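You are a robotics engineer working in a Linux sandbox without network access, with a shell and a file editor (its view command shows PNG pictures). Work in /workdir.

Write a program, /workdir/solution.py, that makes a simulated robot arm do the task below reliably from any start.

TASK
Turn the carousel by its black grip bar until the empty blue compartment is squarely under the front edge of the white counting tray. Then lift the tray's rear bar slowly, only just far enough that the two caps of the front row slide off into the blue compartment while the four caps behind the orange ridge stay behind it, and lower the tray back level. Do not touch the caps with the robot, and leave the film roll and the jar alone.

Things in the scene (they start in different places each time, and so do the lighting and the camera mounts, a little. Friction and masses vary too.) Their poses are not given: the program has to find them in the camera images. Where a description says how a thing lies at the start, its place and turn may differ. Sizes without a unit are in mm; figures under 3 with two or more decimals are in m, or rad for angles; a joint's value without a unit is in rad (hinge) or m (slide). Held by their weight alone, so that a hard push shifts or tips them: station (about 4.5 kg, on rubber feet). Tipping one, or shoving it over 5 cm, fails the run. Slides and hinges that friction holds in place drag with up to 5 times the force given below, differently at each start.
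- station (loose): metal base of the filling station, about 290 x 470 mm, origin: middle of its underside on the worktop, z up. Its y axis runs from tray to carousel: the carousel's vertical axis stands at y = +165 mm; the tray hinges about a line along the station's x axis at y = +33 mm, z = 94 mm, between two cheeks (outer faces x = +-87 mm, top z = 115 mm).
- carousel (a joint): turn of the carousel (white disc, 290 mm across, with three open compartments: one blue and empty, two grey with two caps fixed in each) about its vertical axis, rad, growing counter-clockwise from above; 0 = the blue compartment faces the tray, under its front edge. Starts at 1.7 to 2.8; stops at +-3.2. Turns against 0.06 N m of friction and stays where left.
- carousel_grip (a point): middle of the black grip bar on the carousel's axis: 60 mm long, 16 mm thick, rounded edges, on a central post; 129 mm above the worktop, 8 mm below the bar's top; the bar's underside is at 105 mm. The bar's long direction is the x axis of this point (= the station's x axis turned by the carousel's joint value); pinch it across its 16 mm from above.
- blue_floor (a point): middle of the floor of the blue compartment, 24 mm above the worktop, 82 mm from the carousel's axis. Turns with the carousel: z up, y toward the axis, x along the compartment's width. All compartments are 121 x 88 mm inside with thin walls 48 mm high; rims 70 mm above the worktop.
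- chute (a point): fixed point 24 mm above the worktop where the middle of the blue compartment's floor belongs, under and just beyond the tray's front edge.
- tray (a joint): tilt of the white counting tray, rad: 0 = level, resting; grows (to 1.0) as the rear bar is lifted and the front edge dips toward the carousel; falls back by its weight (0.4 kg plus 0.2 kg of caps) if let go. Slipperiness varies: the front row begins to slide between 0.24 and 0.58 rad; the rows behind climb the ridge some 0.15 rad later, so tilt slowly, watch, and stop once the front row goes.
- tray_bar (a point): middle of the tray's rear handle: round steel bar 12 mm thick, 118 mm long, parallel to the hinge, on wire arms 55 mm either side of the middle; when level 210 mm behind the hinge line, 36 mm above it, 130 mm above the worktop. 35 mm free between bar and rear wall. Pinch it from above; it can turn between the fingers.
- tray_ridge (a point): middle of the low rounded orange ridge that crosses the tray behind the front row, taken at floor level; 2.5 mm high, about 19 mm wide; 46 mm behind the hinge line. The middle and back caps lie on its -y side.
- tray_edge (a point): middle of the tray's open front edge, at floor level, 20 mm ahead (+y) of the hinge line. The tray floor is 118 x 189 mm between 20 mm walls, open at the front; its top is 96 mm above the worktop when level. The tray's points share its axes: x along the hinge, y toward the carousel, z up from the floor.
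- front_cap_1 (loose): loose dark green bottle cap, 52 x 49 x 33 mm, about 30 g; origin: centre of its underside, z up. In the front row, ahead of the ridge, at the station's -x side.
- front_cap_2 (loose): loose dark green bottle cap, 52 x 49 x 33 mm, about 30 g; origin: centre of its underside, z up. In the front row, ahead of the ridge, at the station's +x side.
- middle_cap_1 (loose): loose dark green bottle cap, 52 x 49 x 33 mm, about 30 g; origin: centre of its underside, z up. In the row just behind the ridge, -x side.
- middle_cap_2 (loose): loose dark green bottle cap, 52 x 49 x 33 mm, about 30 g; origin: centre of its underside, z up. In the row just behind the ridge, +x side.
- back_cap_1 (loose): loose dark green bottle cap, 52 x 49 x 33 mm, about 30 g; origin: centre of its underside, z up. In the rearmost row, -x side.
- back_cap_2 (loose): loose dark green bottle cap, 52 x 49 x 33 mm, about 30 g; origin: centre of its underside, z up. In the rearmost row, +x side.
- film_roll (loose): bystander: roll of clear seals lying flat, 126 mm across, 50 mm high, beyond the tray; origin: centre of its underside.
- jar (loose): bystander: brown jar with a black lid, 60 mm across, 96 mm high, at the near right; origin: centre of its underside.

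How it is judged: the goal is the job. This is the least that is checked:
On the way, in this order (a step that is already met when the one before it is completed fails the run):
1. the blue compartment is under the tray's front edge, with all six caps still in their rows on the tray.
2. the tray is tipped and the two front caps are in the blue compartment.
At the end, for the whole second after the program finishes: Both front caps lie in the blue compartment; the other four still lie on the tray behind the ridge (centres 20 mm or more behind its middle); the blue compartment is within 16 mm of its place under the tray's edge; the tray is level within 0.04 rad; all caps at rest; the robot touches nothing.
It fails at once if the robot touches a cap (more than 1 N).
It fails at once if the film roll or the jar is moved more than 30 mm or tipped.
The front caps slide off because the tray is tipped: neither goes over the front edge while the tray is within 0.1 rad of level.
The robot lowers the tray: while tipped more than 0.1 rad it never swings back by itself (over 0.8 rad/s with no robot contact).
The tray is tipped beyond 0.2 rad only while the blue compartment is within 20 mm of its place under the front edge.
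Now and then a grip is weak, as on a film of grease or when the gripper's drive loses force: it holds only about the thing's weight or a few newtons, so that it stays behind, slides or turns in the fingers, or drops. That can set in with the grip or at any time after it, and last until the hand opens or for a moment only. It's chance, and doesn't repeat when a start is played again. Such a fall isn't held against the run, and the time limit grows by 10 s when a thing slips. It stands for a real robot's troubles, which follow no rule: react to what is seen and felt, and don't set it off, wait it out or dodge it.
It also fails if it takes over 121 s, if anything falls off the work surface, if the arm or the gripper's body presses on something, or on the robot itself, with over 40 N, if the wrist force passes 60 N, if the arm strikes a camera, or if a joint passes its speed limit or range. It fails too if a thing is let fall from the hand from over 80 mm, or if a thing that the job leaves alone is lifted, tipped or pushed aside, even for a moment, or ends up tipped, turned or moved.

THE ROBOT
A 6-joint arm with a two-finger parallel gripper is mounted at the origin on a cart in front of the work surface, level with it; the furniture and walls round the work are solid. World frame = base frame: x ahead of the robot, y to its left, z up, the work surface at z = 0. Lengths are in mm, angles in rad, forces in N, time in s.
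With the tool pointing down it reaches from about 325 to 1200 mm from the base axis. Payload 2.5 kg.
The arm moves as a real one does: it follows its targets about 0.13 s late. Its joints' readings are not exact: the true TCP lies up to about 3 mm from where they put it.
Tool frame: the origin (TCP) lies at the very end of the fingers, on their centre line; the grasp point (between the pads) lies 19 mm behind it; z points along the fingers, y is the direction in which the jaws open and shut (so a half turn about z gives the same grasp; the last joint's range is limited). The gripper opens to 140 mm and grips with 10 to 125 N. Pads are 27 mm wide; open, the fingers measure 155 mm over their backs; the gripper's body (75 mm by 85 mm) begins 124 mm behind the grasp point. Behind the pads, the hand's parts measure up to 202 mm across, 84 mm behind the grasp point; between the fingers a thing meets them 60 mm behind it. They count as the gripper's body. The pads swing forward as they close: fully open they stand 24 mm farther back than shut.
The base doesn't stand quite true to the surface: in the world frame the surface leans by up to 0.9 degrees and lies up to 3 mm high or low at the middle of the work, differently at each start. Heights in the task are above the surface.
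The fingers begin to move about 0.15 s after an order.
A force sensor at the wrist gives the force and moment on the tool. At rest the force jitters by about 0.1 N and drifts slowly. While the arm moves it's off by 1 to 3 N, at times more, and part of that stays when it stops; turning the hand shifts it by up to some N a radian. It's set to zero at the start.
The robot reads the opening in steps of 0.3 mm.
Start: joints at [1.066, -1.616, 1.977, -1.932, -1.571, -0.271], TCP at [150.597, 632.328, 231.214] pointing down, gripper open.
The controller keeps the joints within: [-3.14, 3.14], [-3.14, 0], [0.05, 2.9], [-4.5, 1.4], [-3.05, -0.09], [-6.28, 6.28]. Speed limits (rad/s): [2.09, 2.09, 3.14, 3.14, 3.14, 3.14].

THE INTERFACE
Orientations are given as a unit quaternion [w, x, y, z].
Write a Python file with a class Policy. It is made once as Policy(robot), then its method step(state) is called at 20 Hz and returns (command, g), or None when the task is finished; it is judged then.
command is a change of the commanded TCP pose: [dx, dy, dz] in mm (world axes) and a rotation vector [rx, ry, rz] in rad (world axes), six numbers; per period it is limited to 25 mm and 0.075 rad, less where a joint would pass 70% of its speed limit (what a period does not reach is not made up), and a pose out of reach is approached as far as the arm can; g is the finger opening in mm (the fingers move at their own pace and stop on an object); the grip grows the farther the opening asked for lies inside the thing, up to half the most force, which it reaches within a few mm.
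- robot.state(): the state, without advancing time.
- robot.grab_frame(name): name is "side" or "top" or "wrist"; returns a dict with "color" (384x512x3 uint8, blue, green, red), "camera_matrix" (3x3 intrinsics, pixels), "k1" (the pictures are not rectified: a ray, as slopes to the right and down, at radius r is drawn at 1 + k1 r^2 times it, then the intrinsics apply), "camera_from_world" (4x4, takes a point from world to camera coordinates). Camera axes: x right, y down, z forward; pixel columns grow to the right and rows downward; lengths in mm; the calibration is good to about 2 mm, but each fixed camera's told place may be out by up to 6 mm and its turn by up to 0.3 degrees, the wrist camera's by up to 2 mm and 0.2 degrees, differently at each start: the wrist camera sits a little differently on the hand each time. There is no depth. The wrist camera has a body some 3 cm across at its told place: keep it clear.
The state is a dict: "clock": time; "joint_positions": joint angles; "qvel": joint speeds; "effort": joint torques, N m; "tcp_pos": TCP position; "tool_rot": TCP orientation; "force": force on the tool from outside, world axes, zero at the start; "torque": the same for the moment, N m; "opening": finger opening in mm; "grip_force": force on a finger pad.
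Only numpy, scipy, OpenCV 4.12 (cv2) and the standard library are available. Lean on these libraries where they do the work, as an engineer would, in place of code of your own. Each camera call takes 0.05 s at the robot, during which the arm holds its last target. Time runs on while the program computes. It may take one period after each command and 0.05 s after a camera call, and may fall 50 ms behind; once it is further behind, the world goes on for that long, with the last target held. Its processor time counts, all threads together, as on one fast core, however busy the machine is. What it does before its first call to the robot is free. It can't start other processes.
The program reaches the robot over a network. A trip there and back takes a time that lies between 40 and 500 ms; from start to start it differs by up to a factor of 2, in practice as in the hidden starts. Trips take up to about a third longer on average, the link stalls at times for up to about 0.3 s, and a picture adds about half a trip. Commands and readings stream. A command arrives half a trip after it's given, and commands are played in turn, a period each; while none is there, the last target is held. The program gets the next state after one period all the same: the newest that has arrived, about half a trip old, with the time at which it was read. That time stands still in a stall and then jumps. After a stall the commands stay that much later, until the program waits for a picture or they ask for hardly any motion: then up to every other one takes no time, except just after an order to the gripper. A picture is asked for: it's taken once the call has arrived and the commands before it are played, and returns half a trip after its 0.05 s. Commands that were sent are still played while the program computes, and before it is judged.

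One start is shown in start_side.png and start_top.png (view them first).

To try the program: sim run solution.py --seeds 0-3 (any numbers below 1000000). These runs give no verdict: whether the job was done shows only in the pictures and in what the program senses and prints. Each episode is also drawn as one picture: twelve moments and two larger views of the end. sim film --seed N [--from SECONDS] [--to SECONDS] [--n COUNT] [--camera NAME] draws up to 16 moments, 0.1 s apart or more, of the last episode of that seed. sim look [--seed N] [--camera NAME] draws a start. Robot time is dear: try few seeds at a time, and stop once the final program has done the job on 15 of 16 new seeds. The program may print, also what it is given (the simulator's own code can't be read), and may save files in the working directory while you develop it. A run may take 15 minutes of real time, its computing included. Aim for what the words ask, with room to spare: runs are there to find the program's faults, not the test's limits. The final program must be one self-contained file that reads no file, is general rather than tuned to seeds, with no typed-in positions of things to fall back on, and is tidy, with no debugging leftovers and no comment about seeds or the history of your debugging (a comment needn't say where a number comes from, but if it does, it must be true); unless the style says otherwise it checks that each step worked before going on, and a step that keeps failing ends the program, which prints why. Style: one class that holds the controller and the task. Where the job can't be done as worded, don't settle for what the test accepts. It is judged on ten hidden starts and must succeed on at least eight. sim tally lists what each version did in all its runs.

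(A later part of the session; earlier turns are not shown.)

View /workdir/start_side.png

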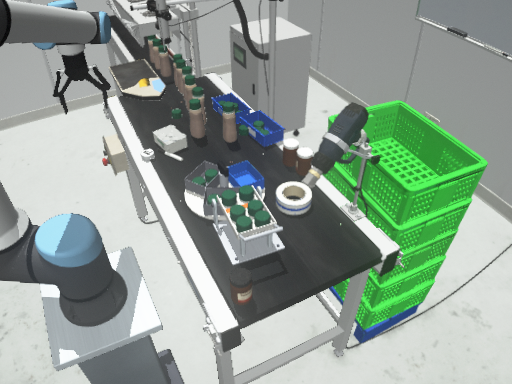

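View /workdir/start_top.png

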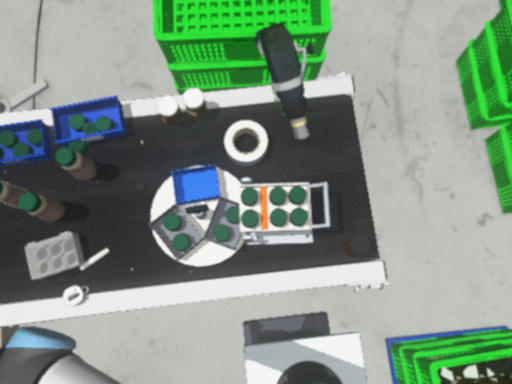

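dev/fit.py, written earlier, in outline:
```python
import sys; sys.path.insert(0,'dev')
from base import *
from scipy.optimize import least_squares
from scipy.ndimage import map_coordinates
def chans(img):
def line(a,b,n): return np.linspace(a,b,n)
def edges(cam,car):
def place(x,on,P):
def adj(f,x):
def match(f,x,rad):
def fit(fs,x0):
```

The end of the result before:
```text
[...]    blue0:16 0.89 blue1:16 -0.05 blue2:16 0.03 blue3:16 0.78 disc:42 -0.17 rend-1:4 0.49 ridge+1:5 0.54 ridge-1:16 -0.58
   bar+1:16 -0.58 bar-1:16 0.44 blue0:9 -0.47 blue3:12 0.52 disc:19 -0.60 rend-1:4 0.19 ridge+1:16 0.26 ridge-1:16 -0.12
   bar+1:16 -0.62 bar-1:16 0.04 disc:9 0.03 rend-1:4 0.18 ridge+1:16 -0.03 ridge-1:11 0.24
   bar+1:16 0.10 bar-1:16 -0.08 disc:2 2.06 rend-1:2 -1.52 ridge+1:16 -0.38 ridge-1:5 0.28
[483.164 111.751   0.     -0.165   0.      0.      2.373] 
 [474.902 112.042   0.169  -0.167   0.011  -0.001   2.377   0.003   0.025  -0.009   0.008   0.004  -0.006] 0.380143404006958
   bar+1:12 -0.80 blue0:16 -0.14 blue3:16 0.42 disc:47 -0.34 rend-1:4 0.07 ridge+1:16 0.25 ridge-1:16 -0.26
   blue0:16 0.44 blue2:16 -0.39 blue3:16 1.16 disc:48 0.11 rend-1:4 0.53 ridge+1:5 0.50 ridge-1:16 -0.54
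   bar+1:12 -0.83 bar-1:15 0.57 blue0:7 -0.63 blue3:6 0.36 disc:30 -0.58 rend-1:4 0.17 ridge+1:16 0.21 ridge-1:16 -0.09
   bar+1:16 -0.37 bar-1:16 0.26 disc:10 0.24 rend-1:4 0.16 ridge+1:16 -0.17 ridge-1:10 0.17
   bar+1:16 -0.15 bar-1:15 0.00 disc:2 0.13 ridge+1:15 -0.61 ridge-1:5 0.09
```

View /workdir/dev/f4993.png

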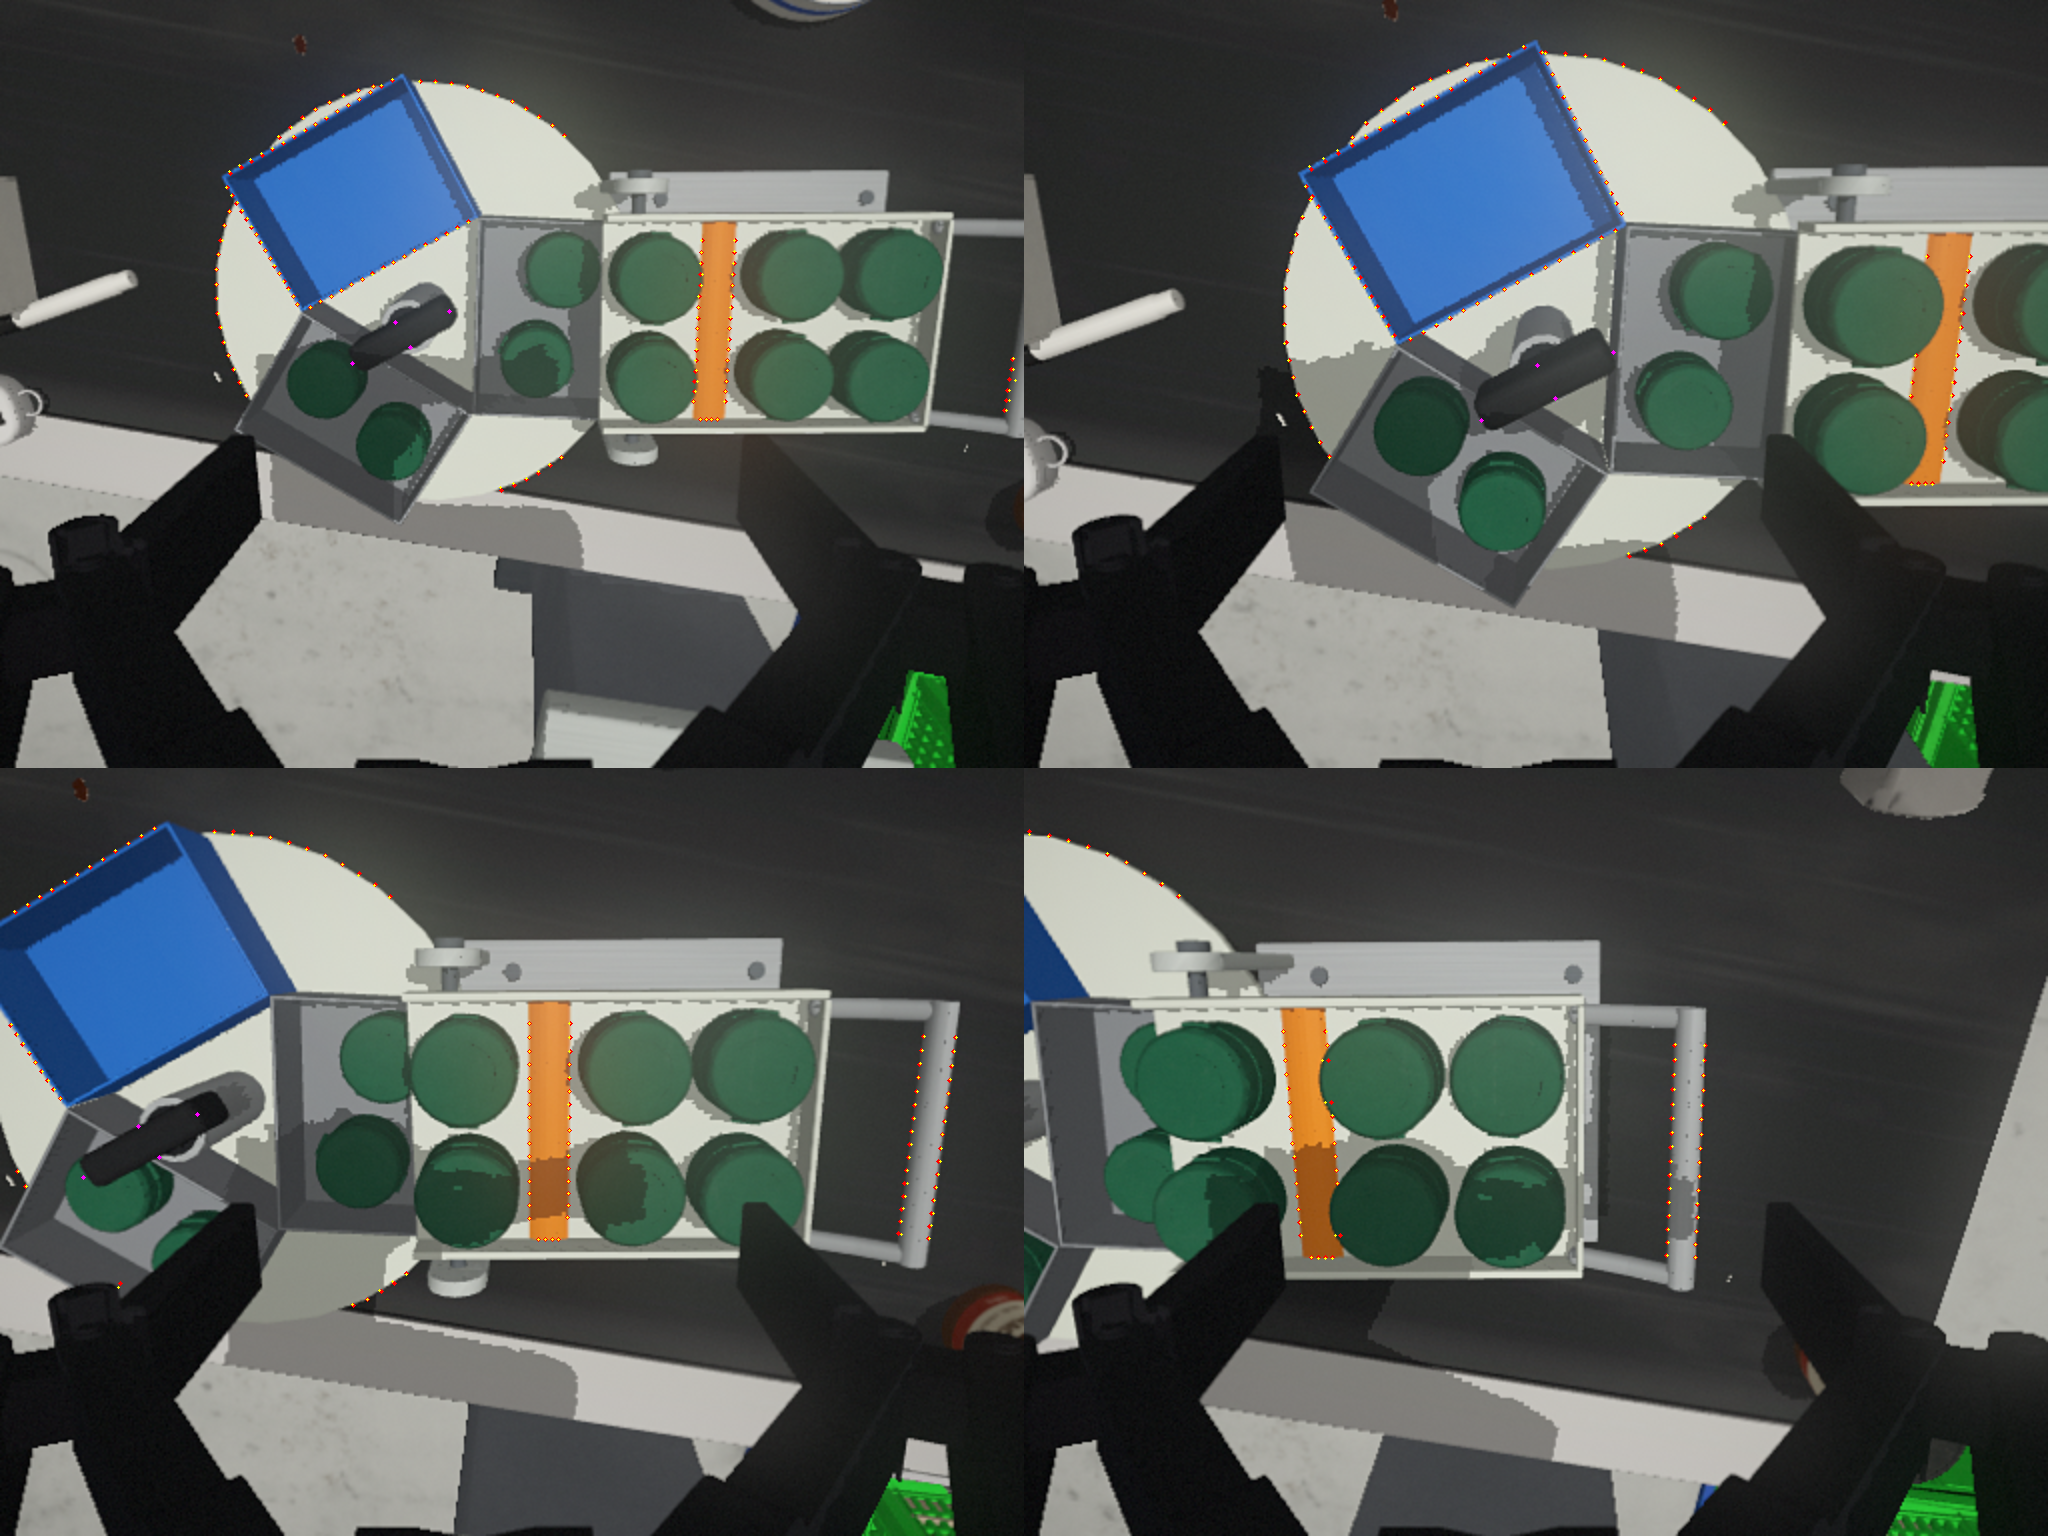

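```bash
cd /workdir; cat > dev/fit2.py <<'E'
import sys; sys.path.insert(0,'dev')
from fit import *
D=[]
for nme in ('5042','4993','4831'):
    d=pickle.load(open('data/p1_%s.pkl'%nme,'rb')); o,yaw,car=d['coarse']; fs=d['w'][:5]
    for f in fs: f['ch']=chans(f['color'])
    x0=np.r_[o,0,yaw,0,0,car,np.zeros(6)]; x,M=fit(fs,x0); D.append((fs,x0,x,M))
sig=np.array([20,20,4,.1,.01,.01,.3,1.2,1.2,1.2,.002,.002,.002])
names=['discz','discr','ridgez','ridgew','rend','bluex','bluey','bluez','barr','ridgey','barz','bluecy']
def mod(m,p):
    n=m[0];P=m[2].copy()
    k=n=='disc'; P[k,2]+=p[0]; P[k,:2]+=p[1]*(P[k,:2]-[0,165])/145
    for s in (1,-1):
        k=n=='ridge%+d'%s; P[k,2]+=p[2]; P[k,1]+=s*p[3]+p[9]
        k=n=='rend%+d'%s; P[k,0]+=s*p[4]
        k=n=='bar%+d'%s; P[k,1:]+=p[8]*(P[k,1:]-[-177,130])/6; P[k,2]+=p[10]
    for i,(a,s) in enumerate(((0,1),(0,-1),(1,1),(1,-1))):
        k=n=='blue%d'%i; P[k,a]+=s*p[5+a]; P[k,2]+=p[7]; P[k,1]+=p[11]
    return P
def res(v):
    p=v[:12]; r=[p/np.array([3,2,2,2,2,2,2,.1,1,.1,.1,.1])]
    for j,(fs,x0,_,M) in enumerate(D):
        x=v[12+13*j:25+13*j]
        r+=[((project(adj(f,x),place(x,m[1]>0,mod(m,p)))-m[3])*m[4]).sum(1) for f,m in zip(fs,M)]+[(x-x0)/sig*.5]
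    return np.concatenate(r)
v=least_squares(res,np.r_[np.zeros(12),np.concatenate([d[2] for d in D])],loss='soft_l1',f_scale=.5,x_scale='jac').x
print(dict(zip(names,v[:12].round(2).tolist()))); print(v[12:].reshape(3,13))
p=v[:12]
for j,(fs,x0,_,M) in enumerate(D):
    x=v[12+13*j:25+13*j]
    for f,m in zip(fs,M):
        r=((m[3]-project(adj(f,x),place(x,m[1]>0,mod(m,p))))*m[4]).sum(1)
        print('  ',' '.join('%s:%d %.2f'%(n,(m[0]==n).sum(),np.median(r[m[0]==n])) for n in sorted(set(m[0]))))
    m=M[2];f=fs[2]; r=((m[3]-project(adj(f,x),place(x,m[1]>0,mod(m,p))))*m[4]).sum(1)
    for n in ('ridge+1','ridge-1','bar+1','bar-1','disc'): print(n,r[m[0]==n].round(1))
E
python3 dev/fit2.py
```

```text
{'discz': -4.59, 'discr': 0.17, 'ridgez': -1.83, 'ridgew': -0.01, 'rend': 0.13, 'bluex': -0.4, 'bluey': 0.02, 'bluez': -0.11, 'barr': -0.04, 'ridgey': 0.12, 'barz': 0.44, 'bluecy': -0.3}
[[498.798  19.76    4.677  -0.194   0.016   0.001   2.596  -0.004   0.086  -0.267   0.004   0.004  -0.01 ]
 [500.599 143.845   3.189   0.18    0.006   0.012   2.044   0.01    0.052  -0.222   0.003   0.007  -0.01 ]
 [475.724 113.656   1.197  -0.164   0.019  -0.001   2.363  -0.003   0.05   -0.094   0.007   0.007  -0.006]]
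   bar+1:12 0.21 blue0:16 -0.20 blue3:16 -0.04 disc:41 -0.10 rend-1:4 -0.13 ridge+1:16 0.08 ridge-1:16 -0.01
   blue0:16 0.25 blue2:16 -0.11 blue3:16 0.25 disc:44 0.04 rend-1:4 -0.01 ridge+1:5 0.12 ridge-1:16 -0.10
   bar+1:16 -0.04 bar-1:16 0.19 blue0:8 -1.02 disc:31 -0.25 rend-1:4 0.24 ridge+1:16 0.06 ridge-1:16 0.14
   bar+1:16 -0.11 bar-1:16 0.07 disc:11 -0.15 rend-1:4 0.08 ridge+1:16 -0.06 ridge-1:10 0.06
   bar+1:16 0.06 bar-1:16 0.10 disc:1 0.01 ridge+1:15 -0.04 ridge-1:4 -0.17
ridge+1 [-0.2 -0.   0.1  0.   0.1  0.1  0.   0.2  0.1  0.   0.1 -0.   0.1  0.1 -0.1  0.3]
ridge-1 [0.2 0.1 0.1 0.1 0.1 0.1 0.1 0.1 0.3 0.3 0.2 0.2 0.2 0.2 0.1 0.1]
bar+1 [-0.   0.  -0.1  0.   0.2  0.  -0.2 -0.  -0.  -0.1 -0.  -0.3 -0.1  0.  -0.1 -0.2]
bar-1 [0.1 0.2 0.3 0.1 0.2 0.2 0.1 0.2 0.3 0.3 0.1 0.3 0.2 0.2 0.2 0.1]
disc [-0.4 -0.4  0.2 -0.5 -0.6 -0.2 -0.3 -0.7 -0.2 -0.1 -0.3  0.1  0.4 -0.4 -0.2  0.4 -0.3 -0.6 -0.1  0.1 -0.7 -0.9 -0.1 -0.4 -0.3  0.4  0.6 -0.3  0.4
  0.1  0.2]
   bar+1:6 0.18 blue0:16 -0.21 blue2:16 0.17 blue3:16 -0.07 disc:39 0.08 rend-1:4 -0.06 ridge+1:16 0.07 ridge-1:16 -0.08
   blue0:16 0.62 blue1:16 0.01 blue2:16 -0.09 blue3:16 0.08 disc:42 0.00 rend-1:4 0.11 ridge+1:5 0.13 ridge-1:16 -0.02
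   bar+1:16 -0.02 bar-1:16 -0.04 blue0:9 -1.48 blue3:12 -0.32 disc:19 -0.18 rend-1:4 -0.03 ridge+1:16 0.02 ridge-1:16 0.20
   bar+1:16 -0.38 bar-1:16 -0.10 disc:9 0.10 rend-1:4 -0.03 ridge+1:16 0.14 ridge-1:11 0.18
   bar+1:16 -0.01 bar-1:16 0.12 disc:2 2.02 rend-1:2 -1.83 ridge+1:16 0.04 ridge-1:5 -0.20
ridge+1 [ 0.   0.1  0.   0.   0.  -0.1  0.1  0.1  0.1  0.   0.  -0.  -0.1 -0.1 -0.1 -0.1]
ridge-1 [-0.   0.3  0.3  0.2  0.2  0.2  0.3  0.2  0.1  0.1  0.2  0.1  0.2  0.   0.2  0.2]
bar+1 [-0.8  0.  -0.1 -0.3 -0.4 -0.   0.1 -0.  -0.  -0.1  0.3  0.   0.2  0.  -0.  -0.1]
bar-1 [-0.  -0.   0.   0.1 -0.   0.1  0.2 -0.1 -0.3 -0.  -0.2 -0.  -0.1 -0.1 -0.1 -0.1]
disc [-0.2 -0.  -0.6 -0.1  0.2 -0.3 -0.2  0.3 -0.3 -0.4  0.3 -0.  -0.2  2.8 -0.4  0.3 -0.5 -0.5  0.4]
   bar+1:12 0.06 blue0:16 -0.24 blue3:16 -0.34 disc:47 -0.02 rend-1:4 -0.10 ridge+1:16 0.16 ridge-1:16 -0.13
   blue0:16 0.36 blue2:16 -0.17 blue3:16 0.16 disc:48 0.07 rend-1:4 0.17 ridge+1:5 0.15 ridge-1:16 0.00
   bar+1:12 -0.28 bar-1:15 0.09 blue0:7 -1.35 blue3:6 -0.80 disc:30 -0.19 rend-1:4 -0.02 ridge+1:16 0.05 ridge-1:16 0.13
   bar+1:16 -0.10 bar-1:16 0.11 disc:10 0.31 rend-1:4 0.04 ridge+1:16 -0.03 ridge-1:10 0.13
   bar+1:16 0.05 bar-1:15 0.02 disc:2 0.23 ridge+1:15 -0.16 ridge-1:5 -0.31
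ridge+1 [ 0.1  0.1  0.1  0.1  0.1  0.1  0.   0.   0.  -0.  -0.1  0.2  0.1  0.1  0.3  0.4]
ridge-1 [0.2 0.1 0.  0.  0.3 0.2 0.2 0.1 0.2 0.2 0.2 0.1 0.1 0.1 0.1 0. ]
bar+1 [-0.3 -0.3 -0.1 -0.2 -0.2 -0.3 -0.5 -0.3 -0.1 -0.2 -0.4 -0.4]
bar-1 [ 0.2  0.1  0.2  0.2  0.  -0.1  0.   0.   0.1  0.2 -0.   0.1  0.1 -0.   0. ]
disc [-0.6 -0.3  0.3 -0.3 -0.4  0.4 -0.3 -0.4  0.1  0.2 -0.5 -0.1  0.3 -0.1 -0.   0.7 -0.7 -0.5 -0.9 -0.5 -0.2 -0.2 -0.4  0.2  0.2  0.1 -0.4  0.5  0.
 -0.2]
```

```bash
cd /workdir; python3 - <<'E'
s=open('dev/fit2.py').read()
s=s.replace("'bluecy']","'bluecy','f','k1','cx','cy','rx','ry','rz']").replace("p=v[:12]; r=[p/np.array([3,2,2,2,2,2,2,.1,1,.1,.1,.1])]","p=v[:19]; r=[p/np.array([3,2,2,2,2,2,2,.1,1,.1,.1,.1,20,20,20,20,20,20,20])]")
s=s.replace("12+13*j:25+13*j","19+13*j:32+13*j").replace("np.zeros(12)","np.zeros(19)").replace("v[:12]","v[:19]").replace("v[12:]","v[19:]").replace("adj(f,x)","adj2(f,x,p)")
s=s.replace("def res(v)","""def adj2(f,x,p):
    x=x.copy(); x[10:]+=p[16:19]*1e-3
    g=adj(f,x); K=g['camera_matrix'].copy(); K[0,0]+=p[12];K[1,1]+=p[12];K[:2,2]+=p[14:16]
    return dict(g,camera_matrix=K,k1=g['k1']+p[13]*.01)
def res(v)""")
s=s[:s.index("    m=M[2]")]
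open('dev/fit3.py','w').write(s)
E
python3 dev/fit3.py
```

```text
{'discz': -3.9, 'discr': 0.04, 'ridgez': -2.29, 'ridgew': 0.0, 'rend': 0.23, 'bluex': -0.44, 'bluey': 0.06, 'bluez': -0.04, 'barr': -0.08, 'ridgey': 0.07, 'barz': 0.06, 'bluecy': -0.17, 'f': -2.03, 'k1': -0.72, 'cx': -0.68, 'cy': -1.11, 'rx': 3.33, 'ry': 7.38, 'rz': -7.79}
[[499.02   19.669   7.64   -0.193   0.016   0.002   2.596  -0.004   0.097  -0.315  -0.     -0.002  -0.001]
 [500.782 143.693   6.121   0.181   0.006   0.013   2.044   0.01    0.071  -0.302  -0.001   0.001  -0.001]
 [476.126 113.469   4.05   -0.163   0.019  -0.      2.363  -0.004   0.087  -0.247   0.002   0.001   0.002]]
   bar+1:12 -0.22 blue0:16 -0.05 blue3:16 0.08 disc:41 -0.05 rend-1:4 0.00 ridge+1:16 0.02 ridge-1:16 0.05
   blue0:16 0.11 blue2:16 -0.11 blue3:16 0.07 disc:44 -0.10 rend-1:4 -0.15 ridge+1:5 0.24 ridge-1:16 -0.18
   bar+1:16 0.14 bar-1:16 0.15 blue0:8 -0.75 disc:31 -0.00 rend-1:4 0.19 ridge+1:16 0.03 ridge-1:16 0.11
   bar+1:16 0.04 bar-1:16 -0.01 disc:11 0.17 rend-1:4 0.11 ridge+1:16 -0.13 ridge-1:10 0.14
   bar+1:16 0.01 bar-1:16 0.21 disc:1 0.21 ridge+1:15 0.11 ridge-1:4 -0.18
   bar+1:6 -0.32 blue0:16 -0.13 blue2:16 0.28 blue3:16 -0.09 disc:39 0.10 rend-1:4 0.05 ridge+1:16 0.01 ridge-1:16 -0.01
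   blue0:16 0.45 blue1:16 0.02 blue2:16 -0.15 blue3:16 -0.03 disc:42 -0.16 rend-1:4 -0.10 ridge+1:5 0.16 ridge-1:16 -0.05
   bar+1:16 0.12 bar-1:16 -0.05 blue0:9 -1.14 blue3:12 0.01 disc:19 -0.13 rend-1:4 -0.03 ridge+1:16 -0.01 ridge-1:16 0.18
   bar+1:16 -0.20 bar-1:16 -0.21 disc:9 0.23 rend-1:4 0.11 ridge+1:16 0.05 ridge-1:11 0.25
   bar+1:16 -0.03 bar-1:16 0.18 disc:2 2.41 rend-1:2 -1.64 ridge+1:16 0.15 ridge-1:5 -0.18
   bar+1:12 -0.36 blue0:16 -0.14 blue3:16 -0.29 disc:47 0.03 rend-1:4 0.01 ridge+1:16 0.12 ridge-1:16 -0.09
   blue0:16 0.24 blue2:16 -0.17 blue3:16 -0.03 disc:48 -0.11 rend-1:4 0.05 ridge+1:5 0.22 ridge-1:16 -0.07
   bar+1:12 -0.09 bar-1:15 0.04 blue0:7 -1.02 blue3:6 -0.22 disc:30 0.09 rend-1:4 -0.05 ridge+1:16 0.04 ridge-1:16 0.12
   bar+1:16 0.06 bar-1:16 0.01 disc:10 0.45 rend-1:4 0.07 ridge+1:16 -0.12 ridge-1:10 0.22
   bar+1:16 0.02 bar-1:15 0.12 disc:2 0.45 ridge+1:15 -0.06 ridge-1:5 -0.29
```

```bash
cd /workdir; cat dev/base.py > dev/probe2.py; sed -n '3,/^if __name__/p' dev/fit.py | sed '$d' | sed 's/\[0,165,22\]/[0,165,19]/; s/.002,.002,.002/.005,.005,.005/; s/,62,40/,61.6,40/g; s/9.5\*s,96/9.5*s,95/g' >> dev/probe2.py; cat >> dev/probe2.py <<'E'
class Policy(Base):
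    def step(s,st):
        r=Base.step(s,st); s.log.append(dict(st,cmd=s.p.copy(),g=s.g,tag=getattr(s,'tag','')))
        return r
    def W(s,x,y,z): return place(s.x,np.array([False]),np.array([[x,y,z]],float))[0]
    def view(s,x,y,z,a):
        yield from s.move(s.W(x,y,z),down(s.x[3]+a)); yield from s.wait(0.4)
        f=s.r.grab_frame('wrist'); f['st']=s.r.state(); s.out['w'].append(dict(f)); f['ch']=chans(f['color']); return f
    def task(s):
        top=s.r.grab_frame('top'); e,o,yaw,car=coarse(top)
        s.x=np.r_[o,0,yaw,0,0,car,np.zeros(6)]; print(s.x[:7])
        s.out=out={'top':top,'coarse':(o,yaw,car),'w':[],'t':[]}
        yield from s.move(s.p+[0,0,80],s.R)
        fs=[]
        for v in [(0,120,290,0),(-30,-60,220,0),(0,165,190,0),(0,165,190,car)]:
            fs.append((yield from s.view(*v)))
        s.x,M=fit(fs,s.x); print(s.x); out['x1']=s.x.copy(); car=s.x[6]
        s.g=44; s.tag='preclose'; yield from s.wait(1)
        R=Rot.from_rotvec([s.x[4],s.x[5],0])
        yield from s.move(s.W(0,165,107),R*down(s.x[3]+car),v=100); s.tag='down';yield from s.wait(0.8)
        s.g=13; s.tag='close'; yield from s.wait(1.5); s.tag='turn'
        out['w'].append(s.r.grab_frame('wrist'))
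        n=int(car/0.6*30)
        for u in np.arange(1,n+1)/n:
            u=u*u*(3-2*u); yield from s.send(s.p,R*down(s.x[3]+car*(1-u)))
        s.tag='turned';yield from s.wait(0.8); s.g=44; s.tag='open'; yield from s.wait(1)
        yield from s.move(s.W(0,165,160),s.R); s.g=140; s.tag='look'
        s.x[6]=0; fs=[]
        for v in [(-30,100,230,0),(0,-120,200,0)]:
            fs.append((yield from s.view(*v)))
        s.x,M=fit(fs,s.x); print(s.x); out['x2']=s.x.copy()
        R=Rot.from_rotvec([s.x[4],s.x[5],0])*rz(s.x[3]); H=R*Rot.from_euler('x',np.pi+0.35); z=H.apply([0,0,1])
        bar=lambda t: s.W(0,33-213.06*np.cos(t+0.1698),94+213.06*np.sin(t+0.1698))+16*z
        s.g=34; yield from s.move(bar(0)-60*z,H); yield from s.wait(0.5)
        yield from s.move(bar(0),H,v=80);s.tag='down'; yield from s.wait(0.8)
        s.g=10; s.tag='close'; yield from s.wait(1.5); s.tag='lift'
        out['t'].append((0,s.st['clock'],s.r.grab_frame('top'),s.r.grab_frame('wrist')))
        for t in np.linspace(0,0.2,50): yield from s.send(bar(t),H)
        gone=0
        while t<0.72:
            s.tag='t%.3f'%t
            f=s.r.grab_frame('top'); out['t'].append((t,s.st['clock'],f))
            fr=[]
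            for lx in (-29,29):
                X,Y=np.meshgrid(np.arange(-12,13,3)+lx,np.arange(-10,10,3))
                P=Rot.from_euler('x',-t).apply(np.c_[X.ravel(),Y.ravel(),np.full(X.size,2)])+[0,33,94]
                P=place(s.x,np.zeros(len(P),bool),P)+np.r_[o-out['x1'][:2],0]
                u=np.round(project(f,P)).astype(int); b,g,r=f['color'][u[:,1],u[:,0]].astype(float).T
                fr.append(np.mean((g>1.25*r)&(g>1.1*b)))
            print('%.3f %.2f'%(t,s.st['clock']),np.round(fr,2),s.st['force'],s.st['opening'])
            if max(fr)<0.2: break
            for _ in range(3):
                t+=0.005; yield from s.send(bar(t),H)
        s.tag='lower'
        for u in np.linspace(1,0,int(t/0.15*30)):
            yield from s.send(bar(t*u*u*(3-2*u)),H)
        s.tag='level';yield from s.wait(0.8); s.g=34; s.tag='open'; yield from s.wait(1)
        yield from s.move(bar(0)-60*z,H); s.g=140
        yield from s.view(-30,40,240,0)
        out['log']=s.log
        pickle.dump(out,open('/workdir/data/p2_%d.pkl'%int(o[0]*10),'wb'))
E
sim run dev/probe2.py --seeds 0-1; ls data
```

```text
seed 0: ran (59.28 s, 0.2 s of it while the program computed)
  peaks (forces smoothed over 0.04 s; joint_speed as a share of its limit): {'wrist_N': 49.21, 'joint_speed': 0.36}
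  printed:
    [504.255  17.617   0.     -0.196   0.      0.      2.599]
    [500.624  18.246   4.462  -0.197   0.011   0.002   2.606   0.847   1.25   -0.02    0.002  -0.     -0.011]
    [502.234  19.531   4.181  -0.2     0.013  -0.002   0.001   0.841   1.239   0.003   0.003   0.003  -0.012]
    0.200 41.08 [1. 1.] [-3.554 -9.095 -0.016] 10.839999999999998
    0.215 41.75 [1. 1.] [-3.98  -9.696  0.208] 10.839999999999998
    0.230 42.41 [1. 1.] [ -4.046 -10.332   0.429] 10.839999999999998
    0.245 43.05 [1. 1.] [ -4.376 -10.572   0.864] 10.839999999999998
    0.260 43.70 [1. 1.] [ -4.997 -10.87    1.326] 10.839999999999998
    0.275 44.36 [1. 1.] [ -5.106 -11.46    1.347] 10.839999999999998
    0.290 44.98 [1. 1.] [ -5.33  -11.717   1.925] 10.839999999999998
    0.305 45.62 [1. 1.] [ -5.82  -12.221   2.442] 10.839999999999998
    0.320 46.31 [1. 1.] [ -6.125 -12.51    2.752] 10.839999999999998
    0.335 46.94 [1. 1.] [ -6.432 -12.758   3.157] 10.839999999999998
    0.350 47.59 [1. 1.] [ -6.906 -13.301   3.786] 10.839999999999998
    0.365 48.23 [1. 1.] [ -7.404 -13.767   4.032] 10.839999999999998
    0.380 48.91 [0. 0.] [ -7.604 -13.958   4.857] 10.839999999999998
seed 1: ran (54.59 s, 0.28 s of it while the program computed)
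  peaks (forces smoothed over 0.04 s; joint_speed as a share of its limit): {'wrist_N': 47.54, 'joint_speed': 0.34}
  printed:
    [499.358 146.757   0.      0.184   0.      0.      2.082]
    [502.908 140.249   3.204   0.178   0.      0.009   2.051  -0.952   0.424  -0.053   0.      0.     -0.009]
    [503.097 142.757   2.834   0.174   0.004   0.009   0.002  -0.961   0.414  -0.022   0.001   0.007  -0.011]
    0.200 37.62 [1. 1.] [ -0.623 -10.709   0.635] 10.839999999999998
    0.215 38.27 [1. 1.] [ -0.437 -11.637   1.008] 10.839999999999998
    0.230 38.88 [1. 1.] [ -0.728 -11.883   1.524] 10.839999999999998
    0.245 39.49 [1. 1.] [ -1.084 -12.29    1.51 ] 10.839999999999998
    0.260 40.12 [1. 1.] [ -1.167 -12.587   1.807] 10.839999999999998
    0.275 40.73 [1. 1.] [ -1.292 -13.028   2.342] 10.839999999999998
    0.290 41.34 [1. 1.] [ -1.139 -13.34    2.942] 10.839999999999998
    0.305 41.96 [1. 1.] [ -1.436 -13.748   3.205] 10.839999999999998
    0.320 42.55 [1. 1.] [ -1.393 -13.91    3.481] 10.839999999999998
    0.335 43.17 [1. 1.] [ -2.005 -14.228   4.048] 10.839999999999998
    0.350 43.78 [0.38 0.41] [ -1.793 -14.578   4.28 ] 10.839999999999998
    0.365 44.42 [0. 0.] [ -2.11  -15.056   4.767] 10.839999999999998
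seed 0 drawn, picture: /workdir/pics/film_7_0.png
seed 1 drawn, picture: /workdir/pics/film_7_1.png
2 run
p1_4831.pkl
p1_4993.pkl
p1_5042.pkl
p2_4993.pkl
p2_5042.pkl
s0_1799215347959.pkl
s0_1799215348368.pkl
```

```bash
cd /workdir; cat > dev/showlog.py <<'E'
import sys,pickle,numpy as np
np.set_printoptions(precision=1,suppress=True,linewidth=170)
from scipy.spatial.transform import Rotation as Rot
d=pickle.load(open(sys.argv[1],'rb'))
for i,s in enumerate(d['log']):
    if s['tag'] in('','look') or s['tag'].startswith('t0') or i%int(sys.argv[2]): continue
    R=Rot.from_quat(s['tool_rot'],scalar_first=True)
    print('%6.2f %-8s g%3d op%5.1f gf%5.1f'%(s['clock'],s['tag'],s['g'],s['opening'],s['grip_force']),'Ftool',R.inv().apply(s['force']),'Mz%.2f'%s['torque'][2],'err',s['tcp_pos']-s['cmd'])
E
python3 dev/showlog.py data/p2_5042.pkl 4
```

View /workdir/pics/film_7_0.png

```text
 14.68 preclose g 44 op140.1 gf  0.0 Ftool [ 0.6 -0.9  0.1] Mz0.00 err [-0.  0.  0.]
 15.52 preclose g 44 op140.1 gf  0.0 Ftool [ 0.4 -1.1  0. ] Mz0.00 err [-0. -0. -0.]
 15.72 preclose g 44 op140.1 gf  0.0 Ftool [ 0.4 -0.9  0.1] Mz-0.00 err [-0.  0.  0.]
 15.92 preclose g 44 op103.0 gf  0.0 Ftool [ 0.4 -1.1  0.4] Mz0.01 err [-0.  0.  0.]
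 16.12 preclose g 44 op 53.1 gf  0.0 Ftool [ 0.5 -0.9  0.3] Mz-0.00 err [-0.  0.  0.]
 16.31 preclose g 44 op 43.9 gf  0.0 Ftool [ 0.3 -1.1  0. ] Mz-0.00 err [0.  0.  0.4]
 16.52 preclose g 44 op 43.9 gf  0.0 Ftool [ 0.6 -1.  -0.1] Mz0.01 err [0.4 0.1 8.6]
 16.70 preclose g 44 op 43.9 gf  0.0 Ftool [ 0.5 -0.9  0. ] Mz-0.00 err [ 1.   0.2 24.3]
 16.91 preclose g 44 op 43.9 gf  0.0 Ftool [ 0.  -0.6 -0.3] Mz0.01 err [ 1.8  0.3 39.1]
 17.12 preclose g 44 op 43.9 gf  0.0 Ftool [ 0.8 -0.4 -1.2] Mz-0.00 err [ 2.   0.4 43.7]
 17.30 preclose g 44 op 43.9 gf  0.0 Ftool [ 1.3 -1.2 -0.1] Mz-0.00 err [ 1.8  0.3 39.9]
 17.48 down     g 44 op 43.9 gf  0.0 Ftool [ 0.4 -0.1  0.9] Mz-0.00 err [ 1.1  0.2 26. ]
 17.71 down     g 44 op 43.9 gf  0.0 Ftool [ 1.2 -1.5  0.3] Mz0.00 err [0.3 0.1 8.5]
 17.92 down     g 44 op 43.9 gf  0.0 Ftool [ 0.7 -0.5  0.2] Mz-0.00 err [-0.1  0.   0.7]
 18.12 down     g 44 op 43.9 gf  0.0 Ftool [ 0.4 -0.6 -0.2] Mz-0.00 err [-0.  0.  0.]
 18.30 close    g 13 op 43.9 gf  0.0 Ftool [ 0.2 -0.6 -0.3] Mz-0.00 err [-0.  0.  0.]
 18.52 close    g 13 op 43.9 gf  0.0 Ftool [ 0.3 -0.7 -0.3] Mz-0.00 err [-0.  0. -0.]
 18.72 close    g 13 op 43.9 gf  0.0 Ftool [ 0.4 -0.7 -0.3] Mz-0.00 err [0. 0. 0.]
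 18.92 close    g 13 op 14.9 gf 29.8 Ftool [ 3.9  0.1 -5.6] Mz0.17 err [0.1 0.  0.1]
 19.12 close    g 13 op 14.6 gf 42.3 Ftool [ 1.9 -0.6 -3.8] Mz0.15 err [0.1 0.1 0.2]
 19.32 close    g 13 op 14.6 gf 42.3 Ftool [ 1.9 -0.7 -3.6] Mz0.15 err [0.2 0.1 0.2]
 19.50 close    g 13 op 14.6 gf 42.3 Ftool [ 2.  -0.8 -3.7] Mz0.14 err [0.1 0.1 0.2]
 19.70 close    g 13 op 14.6 gf 42.3 Ftool [ 1.9 -0.6 -3.4] Mz0.15 err [0.1 0.1 0.2]
 20.43 turn     g 13 op 14.6 gf 42.3 Ftool [ 1.8 -0.8 -3.5] Mz0.15 err [0.1 0.1 0.2]
 20.62 turn     g 13 op 14.6 gf 42.3 Ftool [ 2.  -0.6 -3.6] Mz0.15 err [0.1 0.1 0.2]
 20.82 turn     g 13 op 14.6 gf 42.2 Ftool [ 1.9 -1.  -3.7] Mz0.30 err [0.1 0.1 0.2]
 20.99 turn     g 13 op 14.6 gf 42.3 Ftool [ 2.  -1.3 -3.9] Mz0.30 err [0.1 0.1 0.2]
 21.21 turn     g 13 op 14.4 gf 42.3 Ftool [ 2.  -2.2 -4.8] Mz0.30 err [0.1 0.1 0.2]
 21.43 turn     g 13 op 14.4 gf 42.3 Ftool [ 2.4 -3.  -5.6] Mz0.31 err [0.1 0.  0.2]
 21.61 turn     g 13 op 14.4 gf 42.2 Ftool [ 2.6 -4.8 -6.5] Mz0.32 err [ 0.  -0.   0.2]
 21.82 turn     g 13 op 14.4 gf 42.2 Ftool [ 2.  -6.5 -8.4] Mz0.35 err [-0.  -0.1  0.2]
 22.01 turn     g 13 op 14.4 gf 42.1 Ftool [  2.2  -9.2 -10.4] Mz0.35 err [-0.1 -0.1  0.2]
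 22.23 turn     g 13 op 14.4 gf 42.1 Ftool [  1.1 -12.4 -12.6] Mz0.38 err [-0.2 -0.2  0.2]
 22.43 turn     g 13 op 14.4 gf 42.2 Ftool [  0.2 -15.1 -15.1] Mz0.41 err [-0.3 -0.3  0.2]
 22.62 turn     g 13 op 14.4 gf 42.4 Ftool [ -1.9 -19.3 -17.8] Mz0.44 err [-0.4 -0.3  0.2]
 22.82 turn     g 13 op 14.4 gf 42.6 Ftool [ -3.1 -21.  -20.4] Mz0.46 err [-0.6 -0.4  0.1]
 23.02 turn     g 13 op 14.4 gf 43.2 Ftool [ -6.  -25.3 -23.7] Mz0.49 err [-0.7 -0.4  0.1]
 23.19 turn     g 13 op 14.4 gf 43.6 Ftool [ -8.9 -27.8 -26.3] Mz0.50 err [-0.8 -0.4  0.1]
 23.43 turn     g 13 op 14.4 gf 45.1 Ftool [-12.9 -29.8 -31. ] Mz0.54 err [-1.1 -0.4  0.1]
 23.62 turn     g 13 op 14.4 gf 45.0 Ftool [-14.  -25.5 -28.3] Mz0.53 err [-1.2 -0.4  0.1]
 23.81 turn     g 13 op 14.4 gf 45.0 Ftool [-15.4 -24.2 -27.7] Mz0.51 err [-1.  -0.3  0.1]
 24.02 turn     g 13 op 14.4 gf 45.3 Ftool [-17.1 -24.1 -27.7] Mz0.50 err [-1.  -0.1  0.1]
 24.06 turn     g 13 op 14.4 gf 45.2 Ftool [-17.6 -23.6 -27.3] Mz0.50 err [-1.  -0.1  0.1]
 24.42 turn     g 13 op 14.4 gf 45.5 Ftool [-19.6 -21.4 -28.3] Mz0.46 err [-1.1  0.1  0.1]
 24.62 turn     g 13 op 14.4 gf 46.1 Ftool [-20.7 -21.8 -29.8] Mz0.52 err [-1.1  0.1  0.1]
 24.82 turn     g 13 op 14.4 gf 46.9 Ftool [-24.1 -22.5 -30.9] Mz0.51 err [-1.3  0.3  0. ]
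 25.02 turn     g 13 op 14.4 gf 47.4 Ftool [-26.4 -21.6 -32.6] Mz0.52 err [-1.3  0.4  0.1]
 25.21 turn     g 13 op 14.4 gf 45.9 Ftool [-20.3 -16.  -25.1] Mz0.45 err [-1.1  0.5  0.1]
 25.42 turn     g 13 op 14.4 gf 46.3 Ftool [-22.  -17.3 -26. ] Mz0.45 err [-1.1  0.6  0.1]
 25.62 turn     g 13 op 14.4 gf 46.2 Ftool [-22.6 -15.7 -25.2] Mz0.44 err [-1.   0.8  0.1]
 25.82 turn     g 13 op 14.4 gf 46.2 Ftool [-22.4 -15.2 -24. ] Mz0.43 err [-1.   0.9  0.1]
 26.02 turn     g 13 op 14.4 gf 46.1 Ftool [-22.1 -14.8 -22.8] Mz0.41 err [-0.9  1.   0.1]
 26.20 turn     g 13 op 14.4 gf 46.0 Ftool [-21.9 -14.2 -21. ] Mz0.40 err [-0.9  1.1  0.1]
 26.43 turn     g 13 op 14.4 gf 46.0 Ftool [-20.7 -13.8 -19.8] Mz0.39 err [-0.8  1.2  0.1]
 26.62 turn     g 13 op 14.4 gf 46.0 Ftool [-21.9 -14.4 -19.9] Mz0.39 err [-0.8  1.3  0.1]
 26.82 turned   g 13 op 14.4 gf 46.1 Ftool [-21.8 -14.1 -18.9] Mz0.37 err [-0.8  1.4  0.1]
 26.92 turned   g 13 op 14.4 gf 46.1 Ftool [-21.5 -14.6 -18.6] Mz0.37 err [-0.8  1.4  0.1]
 27.23 turned   g 13 op 14.4 gf 46.1 Ftool [-21.9 -14.5 -18.4] Mz0.36 err [-0.8  1.5  0.1]
 27.43 turned   g 13 op 14.4 gf 46.1 Ftool [-21.8 -14.6 -18.2] Mz0.36 err [-0.8  1.5  0.1]
 27.62 open     g 44 op 14.4 gf 46.1 Ftool [-21.7 -14.4 -18.4] Mz0.36 err [-0.8  1.5  0.1]
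 27.81 open     g 44 op 14.4 gf 46.1 Ftool [-21.7 -14.6 -18.4] Mz0.37 err [-0.8  1.5  0.1]
 28.02 open     g 44 op 14.4 gf 46.1 Ftool [-22.  -14.6 -18.2] Mz0.35 err [-0.8  1.5  0.1]
 28.23 open     g 44 op 43.1 gf  0.0 Ftool [0.8 0.8 0. ] Mz-0.01 err [-0.   0.1  0.1]
 28.42 open     g 44 op 43.9 gf  0.0 Ftool [ 0.6  0.6 -0.2] Mz-0.01 err [0. 0. 0.]
 28.42 open     g 44 op 43.9 gf  0.0 Ftool [ 0.6  0.6 -0.2] Mz-0.01 err [ 0.   0.1 -2.9]
 28.82 open     g 44 op 43.9 gf  0.0 Ftool [0.9 0.9 0.2] Mz-0.01 err [ -0.1   0.5 -42.5]
 35.46 down     g 34 op 33.9 gf  0.0 Ftool [ 0.4  1.2 -0.6] Mz-0.03 err [-0.6 -3.1  8.4]
 35.64 down     g 34 op 33.9 gf  0.0 Ftool [ 1.2  0.7 -0. ] Mz-0.02 err [-0.2 -0.5  1.6]
 35.86 down     g 34 op 33.9 gf  0.0 Ftool [ 0.7  0.7 -0.5] Mz-0.02 err [-0.  0.  0.]
 36.06 down     g 34 op 33.9 gf  0.0 Ftool [ 0.8  0.7 -0.5] Mz-0.02 err [-0.  0.  0.]
 36.25 close    g 10 op 33.9 gf  0.0 Ftool [ 0.8  0.7 -0.7] Mz-0.02 err [-0.  0.  0.]
 36.46 close    g 10 op 33.9 gf  0.0 Ftool [ 0.8  0.7 -0.7] Mz-0.01 err [0. 0. 0.]
 36.64 close    g 10 op 20.1 gf  0.0 Ftool [ 0.9  0.9 -0.4] Mz-0.01 err [-0.  0.  0.]
 36.86 close    g 10 op 10.8 gf 19.2 Ftool [-1.   6.9 -2.3] Mz0.36 err [-0.1 -0.5  0.1]
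 37.04 close    g 10 op 10.8 gf 19.1 Ftool [-0.9  6.9 -2.2] Mz0.36 err [-0.  -0.5  0.1]
 37.26 close    g 10 op 10.8 gf 19.2 Ftool [-0.8  6.7 -2.3] Mz0.36 err [-0.1 -0.5  0.1]
 37.45 close    g 10 op 10.8 gf 19.2 Ftool [-1.   6.8 -2. ] Mz0.36 err [-0.1 -0.5  0.1]
 38.63 lift     g 10 op 10.8 gf 19.2 Ftool [-1.   6.7 -2.2] Mz0.36 err [-0.1 -0.6 -0.8]
 38.84 lift     g 10 op 10.8 gf 19.2 Ftool [-1.   6.9 -2.2] Mz0.36 err [-0.2 -1.2 -4.2]
 39.04 lift     g 10 op 10.8 gf 19.1 Ftool [-0.3  7.5 -1. ] Mz0.28 err [-0.4 -1.8 -7.4]
 39.24 lift     g 10 op 10.8 gf 19.1 Ftool [-1.   7.2 -0.8] Mz0.34 err [-0.4 -2.  -8.1]
 39.45 lift     g 10 op 10.8 gf 19.1 Ftool [-1.   7.4 -1.1] Mz0.35 err [-0.4 -2.1 -7.9]
 39.65 lift     g 10 op 10.8 gf 19.1 Ftool [-0.4  7.3 -0.7] Mz0.34 err [-0.5 -2.3 -8.2]
 39.84 lift     g 10 op 10.8 gf 19.1 Ftool [-0.7  7.7 -1.1] Mz0.36 err [-0.5 -2.5 -8.3]
 40.05 lift     g 10 op 10.8 gf 19.1 Ftool [-1.1  7.9 -1.2] Mz0.36 err [-0.5 -2.7 -8.1]
 40.23 lift     g 10 op 10.8 gf 19.1 Ftool [-1.1  8.1 -1.6] Mz0.38 err [-0.6 -2.9 -8.3]
 40.44 lift     g 10 op 10.8 gf 19.1 Ftool [-1.1  8.5 -2. ] Mz0.40 err [-0.6 -3.  -8.1]
 40.64 lift     g 10 op 10.8 gf 19.0 Ftool [-1.   8.6 -2.4] Mz0.41 err [-0.6 -3.1 -8.1]
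 40.84 lift     g 10 op 10.8 gf 19.0 Ftool [-1.8  8.8 -2.7] Mz0.44 err [-0.6 -3.3 -8. ]
 41.04 lift     g 10 op 10.8 gf 19.0 Ftool [-1.9  8.9 -3.2] Mz0.46 err [-0.7 -3.5 -8. ]
 49.58 lower    g 10 op 10.8 gf 19.3 Ftool [ -5.1  12.9 -10.4] Mz0.89 err [-0.  -1.1  0.7]
 49.77 lower    g 10 op 10.8 gf 19.3 Ftool [ -5.   12.8 -10.4] Mz0.89 err [ 0.1 -0.3  2.2]
 49.97 lower    g 10 op 10.8 gf 19.4 Ftool [ -5.7  12.4 -11.3] Mz0.96 err [0.4 0.9 4.4]
 50.16 lower    g 10 op 10.8 gf 19.4 Ftool [ -5.8  12.2 -11.6] Mz0.96 err [0.7 2.2 6.8]
 50.38 lower    g 10 op 10.8 gf 19.4 Ftool [ -5.5  12.2 -11.7] Mz0.98 err [0.8 3.1 8.7]
 50.53 lower    g 10 op 10.8 gf 19.4 Ftool [ -6.6  12.4 -11.5] Mz1.00 err [ 1.   4.1 11.1]
 50.73 lower    g 10 op 10.8 gf 19.4 Ftool [ -6.1  11.7 -12.1] Mz0.97 err [ 1.2  4.6 12.8]
 50.97 lower    g 10 op 10.8 gf 19.4 Ftool [ -5.9  11.7 -10.6] Mz0.92 err [ 1.1  4.5 13.3]
 51.14 lower    g 10 op 10.8 gf 19.3 Ftool [ -6.1  11.  -10.2] Mz0.91 err [ 1.4  5.7 16.6]
 51.37 lower    g 10 op 10.8 gf 19.3 Ftool [-4.3 11.  -9.3] Mz0.83 err [ 1.3  5.4 17.1]
 51.57 lower    g 10 op 10.8 gf 19.3 Ftool [-4.4 10.1 -8.2] Mz0.77 err [ 1.2  5.1 17.5]
 51.75 lower    g 10 op 10.8 gf 19.3 Ftool [-4.2 10.3 -7.9] Mz0.72 err [ 1.1  4.8 18. ]
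 51.97 lower    g 10 op 10.8 gf 19.3 Ftool [-3.8  9.7 -6.4] Mz0.68 err [ 0.9  4.  17. ]
 52.17 lower    g 10 op 10.8 gf 19.3 Ftool [-2.9  9.1 -5.8] Mz0.63 err [ 0.8  3.3 15.9]
 52.37 lower    g 10 op 10.8 gf 19.3 Ftool [-3.   9.2 -5.2] Mz0.58 err [ 0.6  2.7 14.8]
 52.56 lower    g 10 op 10.8 gf 19.3 Ftool [-2.2  8.9 -5.4] Mz0.55 err [ 0.5  2.1 13.2]
 52.76 lower    g 10 op 10.8 gf 19.3 Ftool [-2.2  8.  -4.2] Mz0.53 err [ 0.4  1.4 11. ]
 52.96 lower    g 10 op 10.8 gf 19.3 Ftool [-2.1  8.2 -4.8] Mz0.50 err [0.2 0.8 8.3]
 53.17 lower    g 10 op 10.8 gf 19.3 Ftool [-1.8  7.5 -4.3] Mz0.45 err [0.1 0.2 5.1]
 53.37 level    g 10 op 10.8 gf 19.3 Ftool [-1.7  7.4 -3.4] Mz0.43 err [ 0.  -0.3  2.4]
 53.58 level    g 10 op 10.8 gf 19.3 Ftool [-1.7  7.4 -3.4] Mz0.42 err [-0.  -0.5  0.6]
 53.77 level    g 10 op 10.8 gf 19.3 Ftool [-1.7  7.5 -3.2] Mz0.43 err [-0.1 -0.6  0.1]
 53.97 level    g 10 op 10.8 gf 19.3 Ftool [-1.6  7.5 -3.2] Mz0.43 err [-0.  -0.6  0.1]
 54.16 open     g 34 op 10.8 gf 19.3 Ftool [-1.7  7.3 -3.3] Mz0.42 err [-0.1 -0.6  0.1]
 54.37 open     g 34 op 10.8 gf 19.3 Ftool [-1.6  7.3 -3.3] Mz0.43 err [-0.1 -0.6  0.1]
 54.58 open     g 34 op 32.2 gf  0.0 Ftool [ 0.7  0.7 -0.7] Mz-0.02 err [-0. -0.  0.]
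 54.75 open     g 34 op 33.9 gf  0.0 Ftool [ 0.8  0.7 -0.4] Mz-0.01 err [-0. -0.  0.]
 54.96 open     g 34 op 33.9 gf  0.0 Ftool [ 0.8  0.7 -0.5] Mz-0.02 err [-0.  0.  0.]
 55.17 open     g 34 op 33.9 gf  0.0 Ftool [ 0.8  0.8 -0.4] Mz-0.01 err [  2.1  10.5 -28. ]
 55.36 open     g 34 op 33.9 gf  0.0 Ftool [ 0.8  0.9 -0.4] Mz-0.03 err [  4.2  20.9 -56.1]
 55.57 open     g140 op 33.9 gf  0.0 Ftool [1.6 1.4 2.2] Mz-0.01 err [  2.    4.3 -44.8]
 55.77 open     g140 op 33.9 gf  0.0 Ftool [ 0.8  0.5 -1.6] Mz-0.02 err [ -2.  -38.2 -20.2]
 55.96 open     g140 op 52.3 gf  0.0 Ftool [ 0.1  2.1 -0.6] Mz-0.02 err [ -5.4 -77.2 -24.1]
 56.17 open     g140 op104.3 gf  0.0 Ftool [ 0.7  1.1 -0.1] Mz-0.02 err [  -7.1 -100.3  -31. ]
 56.36 open     g140 op139.8 gf  0.0 Ftool [ 2.5  1.1 -0.2] Mz-0.02 err [  -7.7 -109.9  -33.9]
 56.58 open     g140 op140.1 gf  0.0 Ftool [2.8 1.6 0.2] Mz-0.01 err [ -6.8 -98.  -30.3]
 56.76 open     g140 op140.1 gf  0.0 Ftool [ 2.8  1.4 -1.5] Mz-0.01 err [ -5.3 -77.5 -23.9]
 56.96 open     g140 op140.1 gf  0.0 Ftool [-0.6 -0.5 -0.4] Mz-0.01 err [ -2.7 -40.2 -12.4]
 57.17 open     g140 op140.1 gf  0.0 Ftool [ 0.5 -0.6  0.3] Mz-0.01 err [ -0.7 -10.7  -3.3]
```

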